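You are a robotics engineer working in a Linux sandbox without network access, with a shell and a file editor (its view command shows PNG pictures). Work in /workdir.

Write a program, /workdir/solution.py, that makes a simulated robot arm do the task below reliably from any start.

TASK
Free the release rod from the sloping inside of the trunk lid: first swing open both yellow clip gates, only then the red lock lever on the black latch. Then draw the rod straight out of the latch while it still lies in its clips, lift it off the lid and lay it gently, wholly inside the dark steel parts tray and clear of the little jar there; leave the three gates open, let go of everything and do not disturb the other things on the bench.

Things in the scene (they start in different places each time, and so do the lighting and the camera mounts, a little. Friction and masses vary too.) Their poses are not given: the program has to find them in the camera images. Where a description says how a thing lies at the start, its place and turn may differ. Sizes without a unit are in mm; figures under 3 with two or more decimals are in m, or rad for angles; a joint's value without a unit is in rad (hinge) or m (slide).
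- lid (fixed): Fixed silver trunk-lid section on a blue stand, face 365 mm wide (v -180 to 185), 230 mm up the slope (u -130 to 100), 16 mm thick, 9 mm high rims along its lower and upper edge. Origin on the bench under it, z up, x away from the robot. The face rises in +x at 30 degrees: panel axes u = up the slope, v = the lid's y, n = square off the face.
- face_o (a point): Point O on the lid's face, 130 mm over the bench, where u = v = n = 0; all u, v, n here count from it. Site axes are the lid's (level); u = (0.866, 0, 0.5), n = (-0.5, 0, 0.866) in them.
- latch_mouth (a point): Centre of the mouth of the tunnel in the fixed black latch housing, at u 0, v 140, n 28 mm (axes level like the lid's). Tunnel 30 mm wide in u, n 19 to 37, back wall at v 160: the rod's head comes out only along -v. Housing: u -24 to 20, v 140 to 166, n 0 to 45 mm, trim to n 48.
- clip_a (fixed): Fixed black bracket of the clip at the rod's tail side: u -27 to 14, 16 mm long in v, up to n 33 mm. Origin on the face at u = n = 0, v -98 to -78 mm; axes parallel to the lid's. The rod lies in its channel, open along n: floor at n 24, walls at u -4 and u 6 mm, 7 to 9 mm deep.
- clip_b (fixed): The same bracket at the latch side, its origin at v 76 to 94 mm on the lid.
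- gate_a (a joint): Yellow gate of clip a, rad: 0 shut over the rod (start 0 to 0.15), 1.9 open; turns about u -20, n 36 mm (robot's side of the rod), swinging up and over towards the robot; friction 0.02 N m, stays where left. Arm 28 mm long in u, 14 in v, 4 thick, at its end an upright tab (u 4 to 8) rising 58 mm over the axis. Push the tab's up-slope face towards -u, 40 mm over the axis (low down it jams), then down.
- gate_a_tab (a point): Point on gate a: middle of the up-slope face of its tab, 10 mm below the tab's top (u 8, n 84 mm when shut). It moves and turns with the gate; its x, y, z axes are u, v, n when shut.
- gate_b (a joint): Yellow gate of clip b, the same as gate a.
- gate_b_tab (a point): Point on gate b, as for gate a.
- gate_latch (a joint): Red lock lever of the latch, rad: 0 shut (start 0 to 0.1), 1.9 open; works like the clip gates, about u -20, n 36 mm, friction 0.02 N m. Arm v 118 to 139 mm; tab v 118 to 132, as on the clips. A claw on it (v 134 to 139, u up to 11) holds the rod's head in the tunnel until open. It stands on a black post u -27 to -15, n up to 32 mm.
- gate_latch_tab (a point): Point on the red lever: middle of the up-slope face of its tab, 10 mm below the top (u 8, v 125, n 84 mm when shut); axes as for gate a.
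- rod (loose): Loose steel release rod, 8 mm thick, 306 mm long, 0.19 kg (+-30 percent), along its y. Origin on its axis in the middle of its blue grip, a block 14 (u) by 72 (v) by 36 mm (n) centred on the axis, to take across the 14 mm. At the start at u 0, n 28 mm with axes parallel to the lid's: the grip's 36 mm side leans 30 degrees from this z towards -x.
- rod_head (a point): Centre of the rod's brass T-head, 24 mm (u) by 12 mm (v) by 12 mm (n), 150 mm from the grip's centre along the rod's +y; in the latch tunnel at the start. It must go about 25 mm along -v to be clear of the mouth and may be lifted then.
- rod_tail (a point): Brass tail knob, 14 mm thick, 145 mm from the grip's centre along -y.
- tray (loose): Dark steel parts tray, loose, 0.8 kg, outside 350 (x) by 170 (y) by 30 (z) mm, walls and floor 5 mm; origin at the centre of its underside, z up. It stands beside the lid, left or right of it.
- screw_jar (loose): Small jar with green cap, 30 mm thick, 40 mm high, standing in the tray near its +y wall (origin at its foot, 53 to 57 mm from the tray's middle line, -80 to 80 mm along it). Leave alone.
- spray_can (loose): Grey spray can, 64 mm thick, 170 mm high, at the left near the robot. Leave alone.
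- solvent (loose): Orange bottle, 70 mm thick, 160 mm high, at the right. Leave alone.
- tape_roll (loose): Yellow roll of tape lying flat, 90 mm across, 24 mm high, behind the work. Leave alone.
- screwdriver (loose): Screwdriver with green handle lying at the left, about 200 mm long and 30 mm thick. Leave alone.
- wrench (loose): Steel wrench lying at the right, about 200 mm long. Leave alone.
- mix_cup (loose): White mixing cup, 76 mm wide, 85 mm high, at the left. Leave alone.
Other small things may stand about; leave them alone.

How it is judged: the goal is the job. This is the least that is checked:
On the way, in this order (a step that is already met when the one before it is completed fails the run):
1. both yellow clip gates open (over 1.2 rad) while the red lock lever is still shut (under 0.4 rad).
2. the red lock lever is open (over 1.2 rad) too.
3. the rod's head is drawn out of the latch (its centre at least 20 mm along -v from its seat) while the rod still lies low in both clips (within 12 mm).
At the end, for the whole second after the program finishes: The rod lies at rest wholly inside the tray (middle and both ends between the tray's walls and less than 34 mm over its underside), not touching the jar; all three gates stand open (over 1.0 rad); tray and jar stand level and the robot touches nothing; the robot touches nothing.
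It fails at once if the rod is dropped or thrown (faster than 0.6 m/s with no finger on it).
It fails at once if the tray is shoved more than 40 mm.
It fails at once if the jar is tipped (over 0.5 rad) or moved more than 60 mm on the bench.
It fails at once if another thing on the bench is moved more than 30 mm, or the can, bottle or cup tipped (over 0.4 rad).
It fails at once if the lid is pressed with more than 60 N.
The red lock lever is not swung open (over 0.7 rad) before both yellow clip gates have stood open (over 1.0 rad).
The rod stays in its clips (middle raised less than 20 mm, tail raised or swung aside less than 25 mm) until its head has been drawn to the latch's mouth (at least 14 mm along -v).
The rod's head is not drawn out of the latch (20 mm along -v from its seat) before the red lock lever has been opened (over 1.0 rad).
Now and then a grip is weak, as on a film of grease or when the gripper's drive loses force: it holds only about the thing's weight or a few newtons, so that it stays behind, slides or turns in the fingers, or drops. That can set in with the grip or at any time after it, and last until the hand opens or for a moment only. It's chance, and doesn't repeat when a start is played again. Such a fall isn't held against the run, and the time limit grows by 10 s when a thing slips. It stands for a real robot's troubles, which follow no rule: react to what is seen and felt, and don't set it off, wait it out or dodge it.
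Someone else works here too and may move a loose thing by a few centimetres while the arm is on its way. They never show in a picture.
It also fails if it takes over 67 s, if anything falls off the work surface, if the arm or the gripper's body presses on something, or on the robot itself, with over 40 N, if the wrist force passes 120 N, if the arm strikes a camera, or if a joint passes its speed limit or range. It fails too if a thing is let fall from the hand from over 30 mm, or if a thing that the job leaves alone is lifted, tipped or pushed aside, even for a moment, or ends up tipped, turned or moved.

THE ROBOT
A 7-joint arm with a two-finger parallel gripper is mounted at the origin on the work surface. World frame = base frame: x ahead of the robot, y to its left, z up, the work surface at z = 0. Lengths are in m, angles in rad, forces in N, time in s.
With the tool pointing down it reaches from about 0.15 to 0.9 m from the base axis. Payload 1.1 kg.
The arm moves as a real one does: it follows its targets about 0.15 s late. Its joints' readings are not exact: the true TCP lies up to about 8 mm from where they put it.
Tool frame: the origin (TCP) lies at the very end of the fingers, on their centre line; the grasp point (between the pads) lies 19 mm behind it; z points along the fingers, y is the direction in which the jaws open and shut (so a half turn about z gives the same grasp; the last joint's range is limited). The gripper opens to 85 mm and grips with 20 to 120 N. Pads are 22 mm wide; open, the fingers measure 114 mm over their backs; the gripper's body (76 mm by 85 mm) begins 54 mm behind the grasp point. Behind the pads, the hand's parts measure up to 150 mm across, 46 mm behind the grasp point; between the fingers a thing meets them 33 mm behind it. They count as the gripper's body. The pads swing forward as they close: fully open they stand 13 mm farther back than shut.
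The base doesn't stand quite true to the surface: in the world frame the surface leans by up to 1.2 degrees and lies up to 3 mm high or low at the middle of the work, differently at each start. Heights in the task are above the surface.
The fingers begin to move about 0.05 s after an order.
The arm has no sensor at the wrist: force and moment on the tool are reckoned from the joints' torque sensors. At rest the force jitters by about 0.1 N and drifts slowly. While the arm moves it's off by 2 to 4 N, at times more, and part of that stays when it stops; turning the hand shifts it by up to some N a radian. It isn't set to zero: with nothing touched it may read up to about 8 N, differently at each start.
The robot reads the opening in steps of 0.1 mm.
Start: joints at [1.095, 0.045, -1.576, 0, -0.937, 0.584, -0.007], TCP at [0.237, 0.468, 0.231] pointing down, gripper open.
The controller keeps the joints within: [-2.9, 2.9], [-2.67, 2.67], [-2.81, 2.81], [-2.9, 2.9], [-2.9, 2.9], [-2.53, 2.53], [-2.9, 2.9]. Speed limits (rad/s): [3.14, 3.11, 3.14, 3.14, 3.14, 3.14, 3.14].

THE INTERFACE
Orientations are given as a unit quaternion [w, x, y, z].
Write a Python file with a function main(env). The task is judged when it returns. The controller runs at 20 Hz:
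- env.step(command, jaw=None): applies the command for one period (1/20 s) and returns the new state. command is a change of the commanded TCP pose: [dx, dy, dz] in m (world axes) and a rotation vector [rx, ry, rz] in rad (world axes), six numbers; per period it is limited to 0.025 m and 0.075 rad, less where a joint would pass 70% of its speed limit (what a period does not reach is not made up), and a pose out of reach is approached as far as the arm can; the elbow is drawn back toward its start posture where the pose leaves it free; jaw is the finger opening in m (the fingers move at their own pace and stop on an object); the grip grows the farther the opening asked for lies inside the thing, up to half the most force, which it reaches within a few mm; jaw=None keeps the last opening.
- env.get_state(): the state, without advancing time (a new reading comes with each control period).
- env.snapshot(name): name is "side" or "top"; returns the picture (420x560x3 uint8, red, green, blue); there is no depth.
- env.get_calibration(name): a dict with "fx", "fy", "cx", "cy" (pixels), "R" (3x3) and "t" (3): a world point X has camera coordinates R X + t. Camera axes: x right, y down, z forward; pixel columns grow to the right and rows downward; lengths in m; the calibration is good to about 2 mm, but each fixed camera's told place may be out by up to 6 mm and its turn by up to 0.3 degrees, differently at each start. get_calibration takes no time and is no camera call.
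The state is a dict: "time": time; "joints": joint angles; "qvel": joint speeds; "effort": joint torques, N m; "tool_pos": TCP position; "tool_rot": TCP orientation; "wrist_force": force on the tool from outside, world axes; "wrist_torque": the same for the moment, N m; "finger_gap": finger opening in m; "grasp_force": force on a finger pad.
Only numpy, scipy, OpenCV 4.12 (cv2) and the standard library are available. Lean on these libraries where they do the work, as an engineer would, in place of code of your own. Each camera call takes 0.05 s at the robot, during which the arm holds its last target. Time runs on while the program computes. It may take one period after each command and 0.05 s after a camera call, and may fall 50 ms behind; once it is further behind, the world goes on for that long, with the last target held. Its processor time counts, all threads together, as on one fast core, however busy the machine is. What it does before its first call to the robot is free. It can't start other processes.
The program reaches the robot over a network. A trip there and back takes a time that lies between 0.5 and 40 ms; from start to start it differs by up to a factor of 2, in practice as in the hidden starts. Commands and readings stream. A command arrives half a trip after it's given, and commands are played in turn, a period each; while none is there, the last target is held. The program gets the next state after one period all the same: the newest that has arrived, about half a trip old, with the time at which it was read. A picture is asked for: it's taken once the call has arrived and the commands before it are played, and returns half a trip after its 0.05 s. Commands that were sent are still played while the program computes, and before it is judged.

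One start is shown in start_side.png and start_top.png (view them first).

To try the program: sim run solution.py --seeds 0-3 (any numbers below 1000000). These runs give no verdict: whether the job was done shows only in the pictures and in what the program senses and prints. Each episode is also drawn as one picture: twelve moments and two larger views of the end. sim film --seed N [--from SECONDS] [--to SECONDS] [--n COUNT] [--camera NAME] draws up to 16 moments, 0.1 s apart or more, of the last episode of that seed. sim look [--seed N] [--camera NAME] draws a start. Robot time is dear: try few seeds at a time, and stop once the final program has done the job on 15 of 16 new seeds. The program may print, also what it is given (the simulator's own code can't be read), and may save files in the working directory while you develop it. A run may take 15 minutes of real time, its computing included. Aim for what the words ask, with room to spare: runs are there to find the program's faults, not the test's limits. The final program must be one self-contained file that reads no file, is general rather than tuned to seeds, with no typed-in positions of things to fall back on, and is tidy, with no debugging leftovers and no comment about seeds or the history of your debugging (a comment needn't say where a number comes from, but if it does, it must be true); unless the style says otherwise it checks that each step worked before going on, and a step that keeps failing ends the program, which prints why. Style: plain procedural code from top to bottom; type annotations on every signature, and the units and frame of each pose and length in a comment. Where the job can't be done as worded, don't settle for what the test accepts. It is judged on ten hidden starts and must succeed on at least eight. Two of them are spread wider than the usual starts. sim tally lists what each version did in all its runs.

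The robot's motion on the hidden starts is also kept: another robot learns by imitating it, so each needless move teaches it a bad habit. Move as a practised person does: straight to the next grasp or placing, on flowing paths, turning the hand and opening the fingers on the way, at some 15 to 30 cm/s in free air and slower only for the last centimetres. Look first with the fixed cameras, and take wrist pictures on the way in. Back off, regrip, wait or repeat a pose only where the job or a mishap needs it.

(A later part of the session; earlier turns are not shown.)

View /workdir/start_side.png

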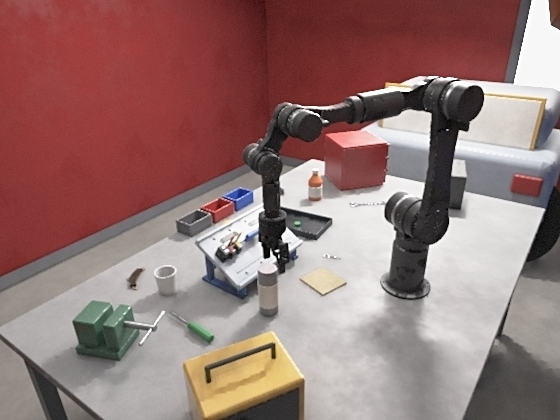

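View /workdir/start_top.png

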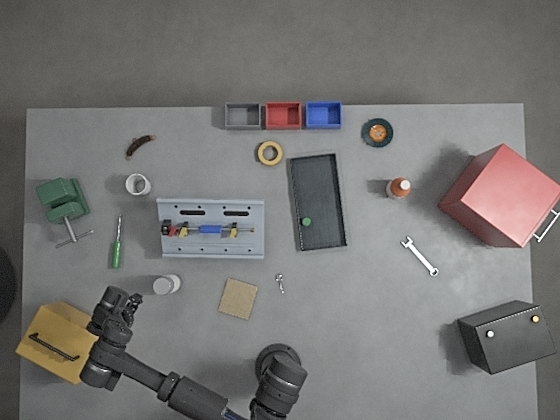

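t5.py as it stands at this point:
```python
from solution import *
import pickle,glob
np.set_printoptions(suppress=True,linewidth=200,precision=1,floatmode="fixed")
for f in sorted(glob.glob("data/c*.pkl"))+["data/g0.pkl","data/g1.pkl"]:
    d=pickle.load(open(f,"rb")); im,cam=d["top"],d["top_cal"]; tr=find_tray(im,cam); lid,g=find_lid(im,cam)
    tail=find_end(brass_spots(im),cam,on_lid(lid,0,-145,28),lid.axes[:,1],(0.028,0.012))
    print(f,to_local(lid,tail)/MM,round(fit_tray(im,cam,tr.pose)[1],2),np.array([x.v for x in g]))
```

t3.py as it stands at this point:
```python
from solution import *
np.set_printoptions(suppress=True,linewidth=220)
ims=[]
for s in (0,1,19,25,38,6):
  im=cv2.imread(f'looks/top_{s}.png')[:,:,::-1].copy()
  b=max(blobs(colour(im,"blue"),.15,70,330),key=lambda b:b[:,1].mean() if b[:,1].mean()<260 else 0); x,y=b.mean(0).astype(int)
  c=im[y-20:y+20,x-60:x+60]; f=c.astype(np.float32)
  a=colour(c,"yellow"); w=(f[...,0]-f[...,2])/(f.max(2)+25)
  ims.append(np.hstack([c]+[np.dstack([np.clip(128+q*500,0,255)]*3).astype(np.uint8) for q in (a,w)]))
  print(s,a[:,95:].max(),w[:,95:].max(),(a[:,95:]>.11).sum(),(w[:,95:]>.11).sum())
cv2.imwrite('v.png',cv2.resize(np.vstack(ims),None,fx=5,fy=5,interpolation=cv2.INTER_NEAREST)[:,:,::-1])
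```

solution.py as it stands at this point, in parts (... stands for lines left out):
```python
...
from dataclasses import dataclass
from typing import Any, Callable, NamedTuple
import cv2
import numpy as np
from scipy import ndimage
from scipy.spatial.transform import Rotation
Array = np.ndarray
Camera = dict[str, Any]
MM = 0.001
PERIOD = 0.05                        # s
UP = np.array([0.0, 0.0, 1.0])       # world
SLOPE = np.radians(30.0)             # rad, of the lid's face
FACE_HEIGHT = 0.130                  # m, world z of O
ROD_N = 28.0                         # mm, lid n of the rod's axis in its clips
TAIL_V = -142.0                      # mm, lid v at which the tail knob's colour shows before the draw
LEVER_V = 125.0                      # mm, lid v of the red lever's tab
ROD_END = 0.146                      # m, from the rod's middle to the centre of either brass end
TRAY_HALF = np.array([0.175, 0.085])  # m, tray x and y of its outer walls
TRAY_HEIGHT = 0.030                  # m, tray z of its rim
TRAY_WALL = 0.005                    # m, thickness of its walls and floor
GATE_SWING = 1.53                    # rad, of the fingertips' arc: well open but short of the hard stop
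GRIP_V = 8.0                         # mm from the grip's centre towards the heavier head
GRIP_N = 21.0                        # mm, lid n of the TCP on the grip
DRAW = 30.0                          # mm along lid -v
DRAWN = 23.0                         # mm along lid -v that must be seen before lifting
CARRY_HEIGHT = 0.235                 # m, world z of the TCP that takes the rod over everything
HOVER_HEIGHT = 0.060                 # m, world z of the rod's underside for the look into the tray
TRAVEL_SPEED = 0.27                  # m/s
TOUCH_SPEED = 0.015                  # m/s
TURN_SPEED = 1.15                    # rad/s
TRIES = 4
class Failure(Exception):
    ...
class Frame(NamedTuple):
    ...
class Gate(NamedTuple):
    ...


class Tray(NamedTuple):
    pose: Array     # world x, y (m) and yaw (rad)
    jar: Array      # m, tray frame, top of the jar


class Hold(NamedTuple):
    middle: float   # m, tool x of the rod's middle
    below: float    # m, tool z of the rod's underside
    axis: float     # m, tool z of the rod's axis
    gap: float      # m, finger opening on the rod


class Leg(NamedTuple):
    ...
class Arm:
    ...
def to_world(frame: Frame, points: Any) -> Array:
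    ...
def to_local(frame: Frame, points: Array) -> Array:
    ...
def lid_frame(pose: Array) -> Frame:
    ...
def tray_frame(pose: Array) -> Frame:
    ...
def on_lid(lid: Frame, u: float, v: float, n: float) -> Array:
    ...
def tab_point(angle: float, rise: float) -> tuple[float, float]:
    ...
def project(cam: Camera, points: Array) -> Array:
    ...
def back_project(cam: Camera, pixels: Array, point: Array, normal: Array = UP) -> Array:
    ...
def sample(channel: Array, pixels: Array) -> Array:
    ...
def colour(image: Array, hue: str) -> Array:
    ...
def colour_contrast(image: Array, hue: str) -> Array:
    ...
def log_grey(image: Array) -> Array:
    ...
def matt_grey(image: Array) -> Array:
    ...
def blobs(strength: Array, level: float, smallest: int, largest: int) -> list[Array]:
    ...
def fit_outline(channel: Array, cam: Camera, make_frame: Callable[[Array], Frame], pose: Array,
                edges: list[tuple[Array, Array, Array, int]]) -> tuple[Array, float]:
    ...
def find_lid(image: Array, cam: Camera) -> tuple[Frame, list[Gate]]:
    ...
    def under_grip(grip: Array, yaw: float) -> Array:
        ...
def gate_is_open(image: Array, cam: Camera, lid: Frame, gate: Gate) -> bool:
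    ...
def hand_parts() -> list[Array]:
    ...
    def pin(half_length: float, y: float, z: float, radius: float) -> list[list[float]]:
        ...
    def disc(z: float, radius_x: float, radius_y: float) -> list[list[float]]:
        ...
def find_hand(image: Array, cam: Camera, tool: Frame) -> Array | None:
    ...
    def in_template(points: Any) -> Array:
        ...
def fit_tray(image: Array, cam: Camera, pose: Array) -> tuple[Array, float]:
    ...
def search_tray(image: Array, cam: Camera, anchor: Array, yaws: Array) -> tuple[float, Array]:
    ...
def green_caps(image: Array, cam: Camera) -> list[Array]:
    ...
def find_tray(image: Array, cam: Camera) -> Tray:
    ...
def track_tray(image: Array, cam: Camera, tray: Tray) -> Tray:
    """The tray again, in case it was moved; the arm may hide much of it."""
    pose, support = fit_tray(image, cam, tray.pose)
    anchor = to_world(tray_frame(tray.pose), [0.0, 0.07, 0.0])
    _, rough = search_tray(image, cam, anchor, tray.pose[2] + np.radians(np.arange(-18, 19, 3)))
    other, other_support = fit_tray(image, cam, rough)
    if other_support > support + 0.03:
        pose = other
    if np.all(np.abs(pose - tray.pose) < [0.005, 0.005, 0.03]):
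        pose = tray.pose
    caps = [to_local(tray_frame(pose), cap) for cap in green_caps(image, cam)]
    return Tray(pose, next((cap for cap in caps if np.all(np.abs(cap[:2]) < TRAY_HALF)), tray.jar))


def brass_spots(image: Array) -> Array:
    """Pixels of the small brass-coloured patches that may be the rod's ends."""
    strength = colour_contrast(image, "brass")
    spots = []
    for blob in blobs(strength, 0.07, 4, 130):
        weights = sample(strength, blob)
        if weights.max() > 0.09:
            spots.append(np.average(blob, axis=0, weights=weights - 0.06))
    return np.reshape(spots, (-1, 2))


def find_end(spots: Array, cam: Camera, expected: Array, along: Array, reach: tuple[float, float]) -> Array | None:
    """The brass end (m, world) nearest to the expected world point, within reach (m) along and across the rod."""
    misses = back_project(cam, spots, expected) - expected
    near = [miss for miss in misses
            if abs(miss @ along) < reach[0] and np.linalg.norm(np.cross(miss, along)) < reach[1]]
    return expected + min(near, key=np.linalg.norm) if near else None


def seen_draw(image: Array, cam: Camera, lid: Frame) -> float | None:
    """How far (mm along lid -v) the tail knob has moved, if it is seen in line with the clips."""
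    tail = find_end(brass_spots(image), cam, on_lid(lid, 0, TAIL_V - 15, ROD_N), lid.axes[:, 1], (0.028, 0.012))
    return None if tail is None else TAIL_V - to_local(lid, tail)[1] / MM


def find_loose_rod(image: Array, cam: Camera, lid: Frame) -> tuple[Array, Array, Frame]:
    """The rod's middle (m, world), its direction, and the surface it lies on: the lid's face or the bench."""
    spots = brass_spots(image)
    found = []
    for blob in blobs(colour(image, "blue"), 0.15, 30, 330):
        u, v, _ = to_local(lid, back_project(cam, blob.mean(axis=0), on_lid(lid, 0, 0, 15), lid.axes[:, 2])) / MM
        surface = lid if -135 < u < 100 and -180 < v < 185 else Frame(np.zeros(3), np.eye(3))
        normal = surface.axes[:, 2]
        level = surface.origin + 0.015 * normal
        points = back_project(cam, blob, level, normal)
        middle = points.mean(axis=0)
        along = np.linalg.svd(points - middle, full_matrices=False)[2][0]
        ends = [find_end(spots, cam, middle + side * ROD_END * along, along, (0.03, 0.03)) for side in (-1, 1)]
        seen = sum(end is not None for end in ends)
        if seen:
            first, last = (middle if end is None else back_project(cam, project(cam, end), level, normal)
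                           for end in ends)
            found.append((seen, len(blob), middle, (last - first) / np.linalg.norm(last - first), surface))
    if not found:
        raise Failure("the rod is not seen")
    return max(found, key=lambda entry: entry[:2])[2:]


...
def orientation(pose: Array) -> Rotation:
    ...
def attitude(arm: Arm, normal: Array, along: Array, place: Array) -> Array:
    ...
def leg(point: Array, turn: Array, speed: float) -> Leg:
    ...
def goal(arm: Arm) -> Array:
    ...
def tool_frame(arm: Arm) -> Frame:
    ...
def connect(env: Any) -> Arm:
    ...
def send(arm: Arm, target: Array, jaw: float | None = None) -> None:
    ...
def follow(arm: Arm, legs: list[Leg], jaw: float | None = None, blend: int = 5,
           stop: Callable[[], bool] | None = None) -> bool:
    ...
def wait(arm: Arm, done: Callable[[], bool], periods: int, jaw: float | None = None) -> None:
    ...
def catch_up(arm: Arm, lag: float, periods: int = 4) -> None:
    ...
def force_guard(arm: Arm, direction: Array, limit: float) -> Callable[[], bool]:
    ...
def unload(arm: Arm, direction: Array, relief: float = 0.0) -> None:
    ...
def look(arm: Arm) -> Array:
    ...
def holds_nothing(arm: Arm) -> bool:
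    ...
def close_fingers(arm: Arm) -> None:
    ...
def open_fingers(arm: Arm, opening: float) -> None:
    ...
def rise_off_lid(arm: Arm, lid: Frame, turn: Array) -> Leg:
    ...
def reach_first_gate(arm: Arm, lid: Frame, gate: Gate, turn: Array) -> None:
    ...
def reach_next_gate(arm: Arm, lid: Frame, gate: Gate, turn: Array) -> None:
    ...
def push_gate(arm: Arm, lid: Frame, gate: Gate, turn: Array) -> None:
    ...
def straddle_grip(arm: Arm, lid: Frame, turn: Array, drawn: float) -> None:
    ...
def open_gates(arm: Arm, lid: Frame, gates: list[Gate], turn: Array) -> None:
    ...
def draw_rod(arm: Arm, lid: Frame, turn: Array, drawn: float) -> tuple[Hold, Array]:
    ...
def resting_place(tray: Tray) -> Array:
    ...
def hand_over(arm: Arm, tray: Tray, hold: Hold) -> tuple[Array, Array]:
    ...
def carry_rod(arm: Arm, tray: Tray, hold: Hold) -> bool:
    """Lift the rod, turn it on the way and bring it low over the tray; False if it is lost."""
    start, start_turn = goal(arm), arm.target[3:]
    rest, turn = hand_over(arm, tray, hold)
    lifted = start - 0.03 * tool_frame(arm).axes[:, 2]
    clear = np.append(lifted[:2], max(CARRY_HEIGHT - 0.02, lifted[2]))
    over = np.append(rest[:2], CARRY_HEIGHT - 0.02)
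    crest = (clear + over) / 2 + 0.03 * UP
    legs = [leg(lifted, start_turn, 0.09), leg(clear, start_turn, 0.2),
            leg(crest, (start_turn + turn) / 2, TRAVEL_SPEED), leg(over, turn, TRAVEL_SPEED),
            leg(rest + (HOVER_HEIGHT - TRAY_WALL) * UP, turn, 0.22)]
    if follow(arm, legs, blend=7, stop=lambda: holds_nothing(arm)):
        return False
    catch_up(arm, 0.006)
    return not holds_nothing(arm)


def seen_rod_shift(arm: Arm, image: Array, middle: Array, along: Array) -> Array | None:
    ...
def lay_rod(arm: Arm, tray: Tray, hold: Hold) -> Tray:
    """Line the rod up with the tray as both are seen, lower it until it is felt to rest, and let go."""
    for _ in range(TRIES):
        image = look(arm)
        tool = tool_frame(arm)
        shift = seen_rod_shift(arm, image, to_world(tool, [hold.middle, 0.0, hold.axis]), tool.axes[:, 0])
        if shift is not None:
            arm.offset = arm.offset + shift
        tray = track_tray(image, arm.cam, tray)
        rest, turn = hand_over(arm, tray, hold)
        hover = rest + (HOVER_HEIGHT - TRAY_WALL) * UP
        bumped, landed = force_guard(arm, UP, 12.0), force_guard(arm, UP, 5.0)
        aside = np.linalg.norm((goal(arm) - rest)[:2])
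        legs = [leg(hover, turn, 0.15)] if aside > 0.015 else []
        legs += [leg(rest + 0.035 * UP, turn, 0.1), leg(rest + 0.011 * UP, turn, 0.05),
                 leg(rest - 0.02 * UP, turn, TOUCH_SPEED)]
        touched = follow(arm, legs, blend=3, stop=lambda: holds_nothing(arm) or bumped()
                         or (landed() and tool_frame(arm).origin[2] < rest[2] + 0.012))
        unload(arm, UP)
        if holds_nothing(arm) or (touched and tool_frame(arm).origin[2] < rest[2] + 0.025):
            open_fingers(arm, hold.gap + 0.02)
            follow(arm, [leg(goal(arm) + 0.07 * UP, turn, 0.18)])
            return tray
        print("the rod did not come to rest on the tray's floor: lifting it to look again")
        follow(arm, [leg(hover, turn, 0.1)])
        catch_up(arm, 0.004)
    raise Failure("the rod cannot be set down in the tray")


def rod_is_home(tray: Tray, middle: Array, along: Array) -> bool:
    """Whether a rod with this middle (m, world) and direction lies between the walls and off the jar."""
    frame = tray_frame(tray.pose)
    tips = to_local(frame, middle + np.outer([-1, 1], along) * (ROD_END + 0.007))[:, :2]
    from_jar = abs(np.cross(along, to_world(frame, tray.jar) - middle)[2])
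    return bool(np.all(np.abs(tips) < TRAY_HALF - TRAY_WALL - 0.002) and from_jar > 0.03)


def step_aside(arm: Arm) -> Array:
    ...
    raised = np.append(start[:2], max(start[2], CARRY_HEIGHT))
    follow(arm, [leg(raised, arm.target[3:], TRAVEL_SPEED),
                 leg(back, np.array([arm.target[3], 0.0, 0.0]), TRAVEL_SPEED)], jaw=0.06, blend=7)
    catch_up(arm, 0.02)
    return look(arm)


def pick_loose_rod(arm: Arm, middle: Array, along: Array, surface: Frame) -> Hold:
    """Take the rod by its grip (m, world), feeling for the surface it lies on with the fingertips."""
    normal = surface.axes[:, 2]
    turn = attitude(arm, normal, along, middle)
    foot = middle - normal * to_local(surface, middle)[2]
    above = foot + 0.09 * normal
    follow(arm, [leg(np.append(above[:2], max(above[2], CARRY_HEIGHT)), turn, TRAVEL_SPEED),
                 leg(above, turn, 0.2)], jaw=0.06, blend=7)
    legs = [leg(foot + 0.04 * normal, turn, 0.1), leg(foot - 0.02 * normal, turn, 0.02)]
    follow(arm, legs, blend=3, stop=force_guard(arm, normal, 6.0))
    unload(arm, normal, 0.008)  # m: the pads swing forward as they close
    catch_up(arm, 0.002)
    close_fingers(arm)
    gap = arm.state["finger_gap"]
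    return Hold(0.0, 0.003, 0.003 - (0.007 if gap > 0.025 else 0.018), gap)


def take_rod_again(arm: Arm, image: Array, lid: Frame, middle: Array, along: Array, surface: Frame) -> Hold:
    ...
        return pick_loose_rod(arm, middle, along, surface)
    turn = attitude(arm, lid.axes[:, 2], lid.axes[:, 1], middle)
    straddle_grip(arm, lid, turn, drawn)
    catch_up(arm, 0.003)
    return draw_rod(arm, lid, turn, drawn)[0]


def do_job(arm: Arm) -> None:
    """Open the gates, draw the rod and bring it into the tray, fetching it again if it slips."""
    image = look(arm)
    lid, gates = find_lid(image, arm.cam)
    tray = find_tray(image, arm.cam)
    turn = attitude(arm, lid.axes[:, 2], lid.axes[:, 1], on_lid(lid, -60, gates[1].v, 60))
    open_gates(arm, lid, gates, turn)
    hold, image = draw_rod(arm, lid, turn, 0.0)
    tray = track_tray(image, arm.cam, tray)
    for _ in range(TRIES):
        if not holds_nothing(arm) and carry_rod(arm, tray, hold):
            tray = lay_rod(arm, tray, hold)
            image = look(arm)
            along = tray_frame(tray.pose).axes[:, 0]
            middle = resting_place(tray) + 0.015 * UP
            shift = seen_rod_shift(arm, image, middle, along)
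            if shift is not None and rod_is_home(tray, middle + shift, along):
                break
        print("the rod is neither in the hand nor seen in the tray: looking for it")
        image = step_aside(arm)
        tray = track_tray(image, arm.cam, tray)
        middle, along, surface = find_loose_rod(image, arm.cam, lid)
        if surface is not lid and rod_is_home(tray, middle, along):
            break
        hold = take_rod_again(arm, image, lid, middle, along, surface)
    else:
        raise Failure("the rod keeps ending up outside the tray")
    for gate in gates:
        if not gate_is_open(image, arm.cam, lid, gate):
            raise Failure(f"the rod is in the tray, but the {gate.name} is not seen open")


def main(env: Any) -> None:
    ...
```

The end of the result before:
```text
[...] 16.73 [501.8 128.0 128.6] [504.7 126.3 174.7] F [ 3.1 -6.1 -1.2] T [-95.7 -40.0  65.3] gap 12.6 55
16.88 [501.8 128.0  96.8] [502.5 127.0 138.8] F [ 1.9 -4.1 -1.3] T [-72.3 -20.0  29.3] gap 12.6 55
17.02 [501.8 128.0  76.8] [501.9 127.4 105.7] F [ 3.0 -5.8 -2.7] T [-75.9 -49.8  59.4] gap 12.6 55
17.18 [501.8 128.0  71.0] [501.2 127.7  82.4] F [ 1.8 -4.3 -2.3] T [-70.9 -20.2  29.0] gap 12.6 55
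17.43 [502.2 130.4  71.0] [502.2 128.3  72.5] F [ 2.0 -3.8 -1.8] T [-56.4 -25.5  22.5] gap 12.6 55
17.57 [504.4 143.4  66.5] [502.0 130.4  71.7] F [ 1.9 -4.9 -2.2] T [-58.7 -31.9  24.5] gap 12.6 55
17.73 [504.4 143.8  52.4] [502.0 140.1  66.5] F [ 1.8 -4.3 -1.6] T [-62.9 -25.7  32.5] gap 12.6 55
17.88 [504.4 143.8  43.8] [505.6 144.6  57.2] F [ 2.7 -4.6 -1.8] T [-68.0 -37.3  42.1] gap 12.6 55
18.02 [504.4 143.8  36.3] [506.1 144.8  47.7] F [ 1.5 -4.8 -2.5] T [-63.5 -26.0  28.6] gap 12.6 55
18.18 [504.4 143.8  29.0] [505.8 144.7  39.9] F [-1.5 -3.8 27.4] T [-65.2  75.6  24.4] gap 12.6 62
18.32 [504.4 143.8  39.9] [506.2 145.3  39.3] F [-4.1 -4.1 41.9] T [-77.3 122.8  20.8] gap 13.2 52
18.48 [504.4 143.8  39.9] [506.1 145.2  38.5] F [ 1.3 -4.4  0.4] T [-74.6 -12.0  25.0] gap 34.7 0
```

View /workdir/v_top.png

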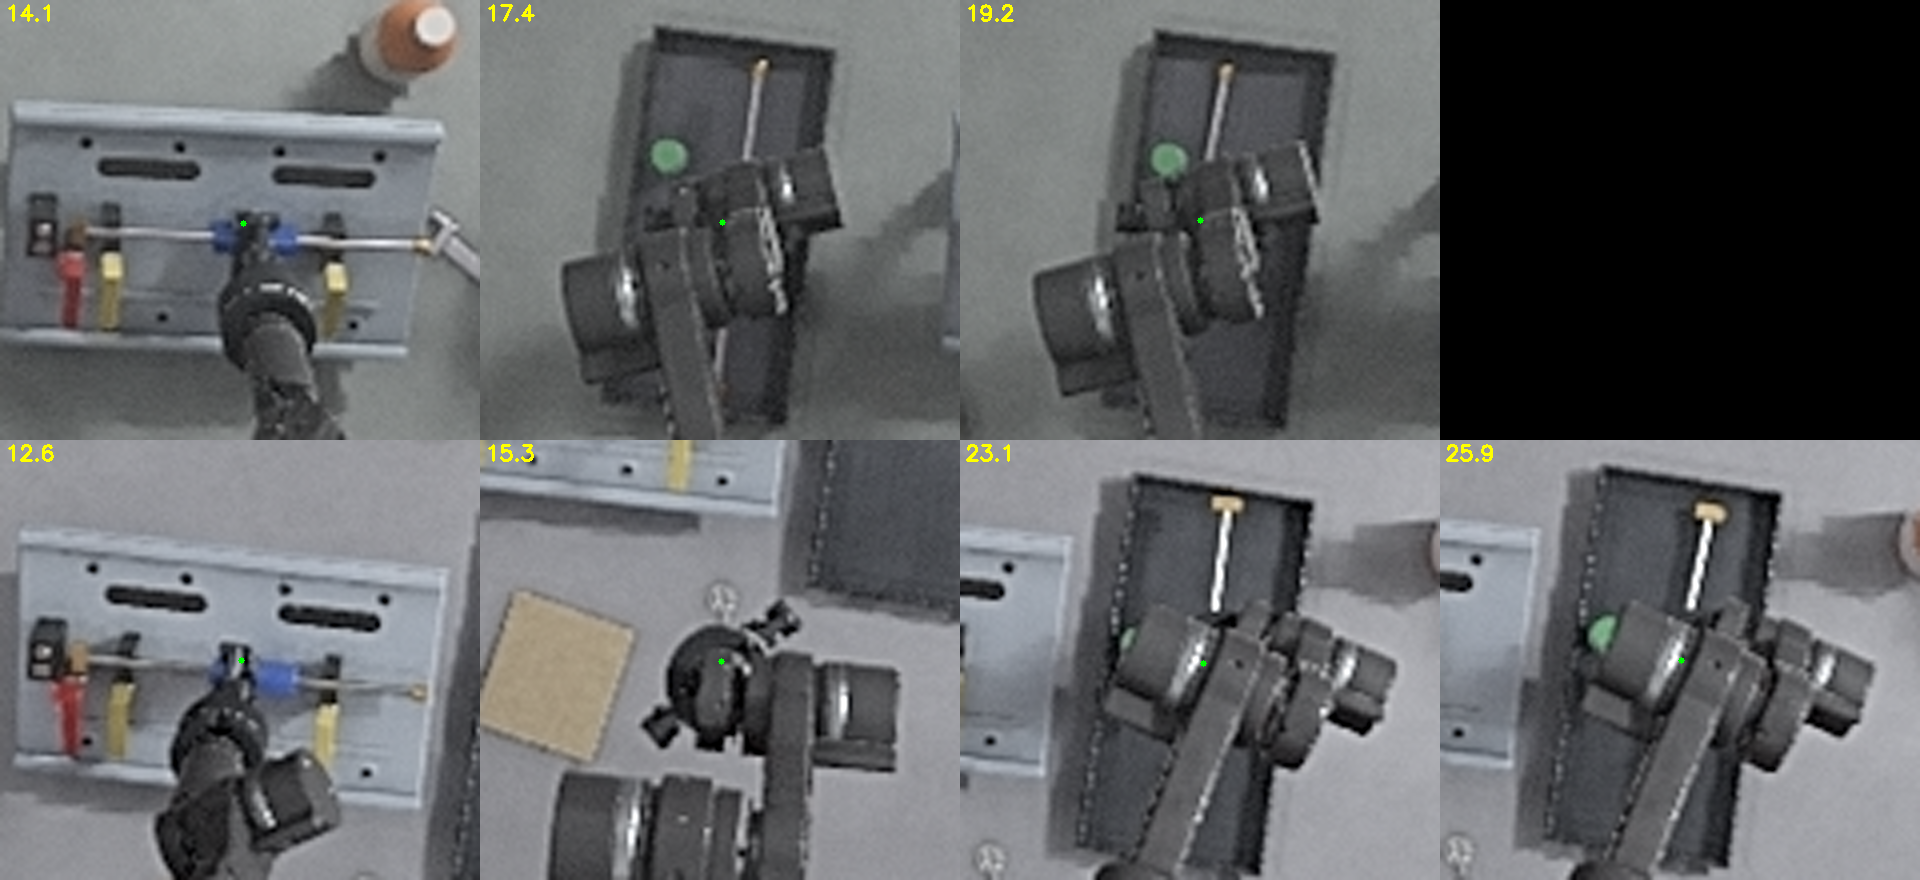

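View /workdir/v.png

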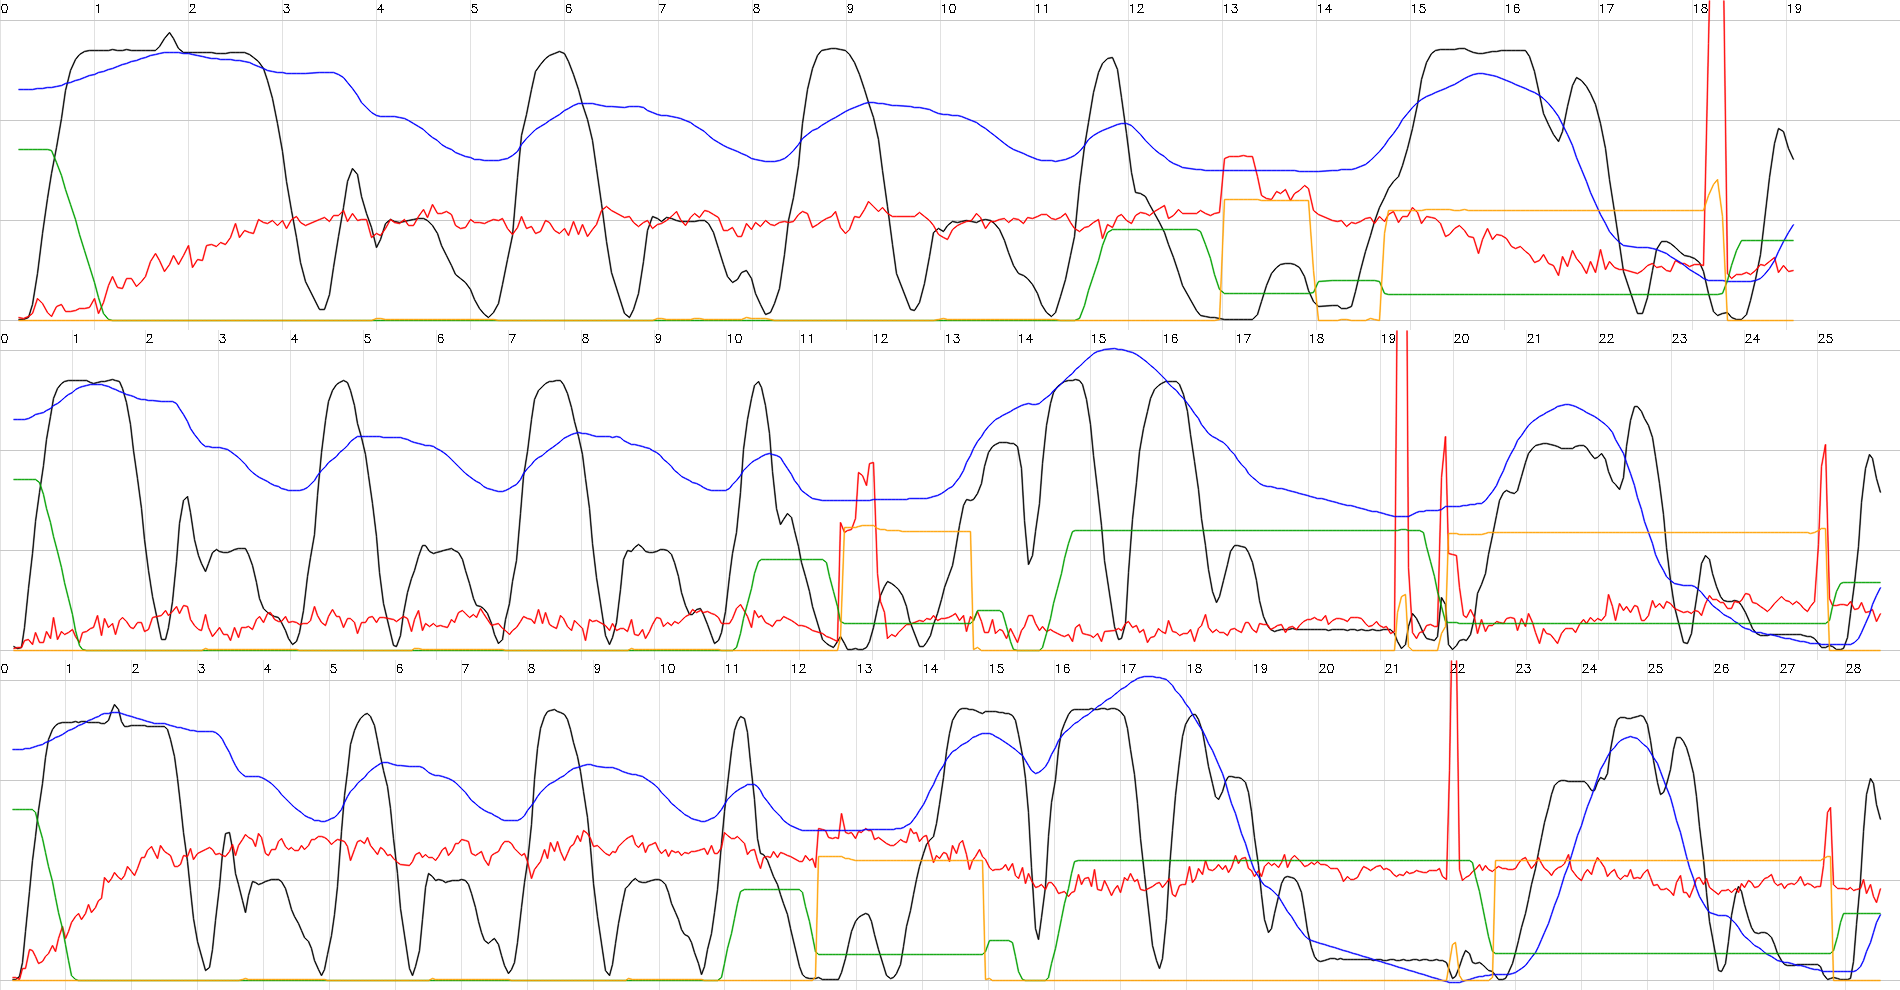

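```bash
cd /workdir; python3 - <<'E'
s=open("solution.py").read()
def rep(a,b):
    global s
    assert s.count(a)==1,a
    s=s.replace(a,b)
a=s.index("def brass_spots("); b=s.index("def find_end")
s=s[:a]+'''def brass_spots(image: Array) -> Array:
    """Pixels of the small brass-coloured peaks that may be the rod's ends; large patches and edges do not count."""
    down, right = np.gradient(cv2.GaussianBlur(colour(image, "brass"), (0, 0), 1.4))
    yy, xy = np.gradient(down)
    xx = np.gradient(right, axis=1)
    peaked = -(xx + yy) / 2 - np.hypot((xx - yy) / 2, xy)  # the lesser downward curvature
    spots = []
    for blob in blobs(peaked, 0.002, 4, 60):
        weights = sample(peaked, blob)
        if weights.max() > 0.004:
            spots.append(np.average(blob, axis=0, weights=weights))
    return np.reshape(spots, (-1, 2))


'''+s[b:]
rep('''    caps = [to_local(tray_frame(pose), cap) for cap in green_caps(image, cam)]
    return Tray(pose, next((cap for cap in caps if np.all(np.abs(cap[:2]) < TRAY_HALF)), tray.jar))''','''    for cap in green_caps(image, cam):
        jar = to_local(tray_frame(pose), cap)
        if np.all(np.abs(jar[:2]) < TRAY_HALF) and np.linalg.norm(jar - tray.jar) > 0.012:
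            return Tray(pose, jar)
    return Tray(pose, tray.jar)''')
rep("from_jar > 0.03)","from_jar > 0.035)")
rep("rest[2] + 0.025):","rest[2] + 0.038):")
rep("leg(rest + 0.011 * UP, turn, 0.05)","leg(rest + 0.010 * UP, turn, 0.045)")
rep("goal(arm) + 0.07 * UP","goal(arm) + 0.06 * UP")
rep('''    if follow(arm, legs, blend=7, stop=lambda: holds_nothing(arm)):
        return False
    catch_up(arm, 0.006)
    return not holds_nothing(arm)''','''    struck = force_guard(arm, UP, 25.0)
    if follow(arm, legs, blend=7, stop=lambda: holds_nothing(arm) or struck()):
        unload(arm, UP, 0.005)
    catch_up(arm, 0.006)
    return not holds_nothing(arm)''')
a=s.index("def pick_loose_rod("); b=s.index("def do_job")
s=s[:a]+'''def pick_loose_rod(arm: Arm, rod: LooseRod, beside: float, clear: float) -> Hold:
    """Take the rod `beside` (m) along it from its grip's centre.

    The fingertips feel their way down from `clear` (m) above the surface that it lies on.
    """
    normal = rod.surface.axes[:, 2]
    turn = attitude(arm, normal, rod.along, rod.middle)
    foot = rod.middle + beside * rod.along - normal * to_local(rod.surface, rod.middle)[2]
    above = foot + 0.09 * normal
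    follow(arm, [leg(np.append(above[:2], max(above[2], CARRY_HEIGHT)), turn, TRAVEL_SPEED),
                 leg(above, turn, 0.2), leg(foot + clear * normal, turn, 0.1)], jaw=0.06, blend=7)
    catch_up(arm, 0.002)
    follow(arm, [leg(foot - 0.02 * normal, turn, 0.012)], blend=2, stop=force_guard(arm, normal, 5.0))
    unload(arm, normal, 0.008)  # m: the pads swing forward as they close
    catch_up(arm, 0.002)
    close_fingers(arm)
    gap = arm.state["finger_gap"]
    half_height = 0.007 if gap > 0.025 else 0.018  # m, of the grip lying flat or on edge
    return Hold(to_local(tool_frame(arm), rod.middle)[0], 0.003, 0.003 - half_height, gap)


def take_rod_again(arm: Arm, image: Array, lid: Frame, gates: list[Gate], rod: LooseRod) -> Hold:
    """Grip the rod anew where it was seen: on the bench or tray, in its clips, or elsewhere on the lid."""
    if rod.surface is not lid:
        return pick_loose_rod(arm, rod, 0.0, TRAY_HEIGHT + 0.005)
    drawn = seen_draw(image, arm.cam, lid)
    if drawn is not None and abs(rod.along @ lid.axes[:, 1]) > np.cos(0.05):
        turn = attitude(arm, lid.axes[:, 2], lid.axes[:, 1], rod.middle)
        straddle_grip(arm, lid, turn, drawn)
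        catch_up(arm, 0.003)
        return draw_rod(arm, lid, turn, drawn)[0]
    besides = np.array([0.0, 0.012, -0.012, 0.024, -0.024])  # m along the rod
    places = to_local(lid, rod.middle + np.outer(besides, rod.along))[:, 1] / MM
    room = np.minimum(np.min([np.abs(places - gate.v) for gate in gates], axis=0), 45.0)  # mm to the nearest gate
    return pick_loose_rod(arm, rod, besides[room.argmax()], 0.025 if room.max() >= 45.0 else 0.075)


'''+s[b:]
rep('''class Hold(NamedTuple):''','''class LooseRod(NamedTuple):
    middle: Array   # m, world
    along: Array    # its direction in the world
    surface: Frame  # the lid's face or the bench


class Hold(NamedTuple):''')
rep('''-> tuple[Array, Array, Frame]:
    """The rod's middle (m, world), its direction, and the surface it lies on: the lid's face or the bench."""''','''-> LooseRod:
    """The rod wherever it lies: a blue patch with a brass end in line with it."""''')
rep('''            found.append((seen, len(blob), middle, (last - first) / np.linalg.norm(last - first), surface))''','''            along = (last - first) / np.linalg.norm(last - first)
            found.append((seen, len(blob), LooseRod(middle, along, surface)))''')
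rep("entry[:2])[2:]","entry[:2])[2]")
rep('''        middle, along, surface = find_loose_rod(image, arm.cam, lid)
        if surface is not lid and rod_is_home(tray, middle, along):
            break
        hold = take_rod_again(arm, image, lid, middle, along, surface)''','''        rod = find_loose_rod(image, arm.cam, lid)
        if rod_is_home(tray, rod.middle, rod.along):
            break
        hold = take_rod_again(arm, image, lid, gates, rod)''')
rep('''            if shift is not None and rod_is_home(tray, middle + shift, along):''','''            if shift is not None and rod_is_home(track_tray(image, arm.cam, tray), middle + shift, along):''')
open("solution.py","w").write(s)
E
cat > t6.py <<'E'
import solution as S
from solution import *
import pickle,glob
np.set_printoptions(suppress=True,linewidth=220,precision=1,floatmode="fixed")
def peaked(image):
    down, right = np.gradient(cv2.GaussianBlur(colour(image, "brass"), (0, 0), 1.4)); yy, xy = np.gradient(down); xx = np.gradient(right, axis=1)
    return -(xx + yy) / 2 - np.hypot((xx - yy) / 2, xy)
cam=pickle.load(open("data/g1.pkl","rb"))["top_cal"]; out=[]
for s in range(40):
    im=cv2.imread(f"looks/top_{s}.png")[:,:,::-1].copy(); lid,g=find_lid(im,cam); d=seen_draw(im,cam,lid)
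    out.append(sample(peaked(im),project(cam,on_lid(lid,0,-142-d,28))[None])[0]*1e3)
print("tail peak",np.sort(out))
mm=cv2.minMaxLoc; sc=[]
def m2(a): r=mm(a); sc.append(r[1]); return r
cv2.minMaxLoc=m2
def gs(im,cam,lid,gate):
    spots = np.array([[on_lid(lid, u, gate.v + dv, n) for dv in range(-9, 10, 3)] for u, n in (tab_point(1.7, rise) for rise in (32, 38, 44, 50))])
    return np.median(sample(colour_contrast(im, gate.hue), project(cam, spots)).max(axis=1))*100
for f in sorted(glob.glob("data/r*.pkl")):
    d=pickle.load(open(f,"rb")); cam=d["cal"]["top"]; P=[p for p in d["pics"] if p[0]=="top"]
    if "71734" in f: continue
    lid,g=find_lid(P[0][3],cam); sc.clear()
    for n,i,s,im in P[1:4]: find_hand(im,cam,Frame(s["tool_pos"],Rotation.from_quat(np.roll(s["tool_rot"],-1)).as_matrix()))
    ends=[]
    for n,i,s,im in P[-2:]:
        t=Frame(s["tool_pos"],Rotation.from_quat(np.roll(s["tool_rot"],-1)).as_matrix()); pk=peaked(im); sp=brass_spots(im)
        for side in(1,-1):
            c=to_world(t,[side*.146,0,0]); 
            e=find_end(sp,cam,c,t.axes[:,0],(.045,.035)); ends.append(0 if e is None else sample(pk,project(cam,e)[None])[0]*1e3)
    print(f[6:11],"hand",np.array(sc)*100,"shut",np.array([gs(P[0][3],cam,lid,x) for x in g]),"open",np.array([gs(P[k+2][3],cam,lid,x) for k,x in enumerate(g)]),"end",np.array([gs(P[-1][3],cam,lid,x) for x in g]),"draw",np.array([seen_draw(P[k][3],cam,lid) for k in(0,5)]),np.array(ends))
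E
python3 t6.py
```

```text
tail peak [12.4 12.8 14.6 14.6 15.2 15.4 15.4 15.6 15.9 16.1 16.1 16.3 16.5 16.6 16.8 17.1 17.1 17.1 17.2 17.5 17.6 17.7 17.7 17.8 17.8 18.0 18.2 18.5 18.5 18.7 18.9 19.0 19.0 19.2 19.3 19.3 19.4 20.4 20.4 21.0]
01447 hand [48.5 46.9 35.9] shut [0.1 0.1 0.7] open [27.5 31.1 35.4] end [28.1 31.2 39.3] draw [-1.2 27.5] [14.7 15.9 14.2 15.9]
12782 hand [51.4 37.9 46.0] shut [0.0 0.0 0.6] open [31.2 30.8 42.3] end [30.2 31.0 43.1] draw [-1.2 27.6] [ 2.3 13.0  2.3 12.6]
26429 hand [39.6 61.0 32.1] shut [-0.0  0.4  0.5] open [26.0 27.8 38.7] end [24.5 27.7 41.5] draw [-0.6 28.2] [ 8.9 17.3 11.5 18.6]
26434 hand [29.4 54.1 29.2] shut [0.2 0.0 0.1] open [26.0 26.2 43.4] end [24.1 26.3 44.0] draw [-0.3 26.2] [14.7  5.2 12.5  0.0]
26601 hand [31.8 51.1 30.1] shut [0.5 0.3 0.5] open [30.2 29.7 44.1] end [29.5 30.0 43.8] draw [-0.4 26.5] [15.7  0.0 12.5  0.0]
39755 hand [52.7 62.5 49.7] shut [0.2 0.2 0.3] open [28.6 26.2 41.7] end [26.9 26.1 42.4] draw [ 0.6 30.3] [16.4 17.9 17.4  0.0]
42238 hand [36.6 53.5 34.1] shut [ 0.1  0.1 -0.3] open [28.6 29.7 43.8] end [28.7 28.8 45.7] draw [-0.5 27.6] [ 9.6  0.0 12.4  0.0]
43439 hand [32.4 34.2 28.4] shut [-0.7 -0.2 -0.0] open [24.5 24.3 32.0] end [23.2 24.3 31.3] draw [ 1.2 27.5] [17.0  8.3 17.0  0.0]
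47639 hand [48.1 55.2 42.8] shut [0.1 0.1 0.1] open [24.7 27.2 40.6] end [24.3 27.2 43.6] draw [-0.8 27.0] [12.3 19.3 13.6 18.4]
68048 hand [50.2 36.8 36.7] shut [0.2 0.3 0.1] open [25.0 27.9 35.0] end [26.0 28.0 39.7] draw [-1.9 25.7] [ 5.7  0.0 16.2  0.0]
78431 hand [53.2 47.3 56.4] shut [-0.1 -0.2  0.4] open [31.5 32.0 42.8] end [32.6 32.2 48.0] draw [-1.0 28.3] [ 8.7 15.2 10.8 15.9]
94898 hand [22.3 35.7 21.7] shut [0.2 0.3 0.0] open [30.3 29.5 44.1] end [27.6 29.2 44.3] draw [-0.2  4.6] [14.9 17.7 14.1 16.1]
```

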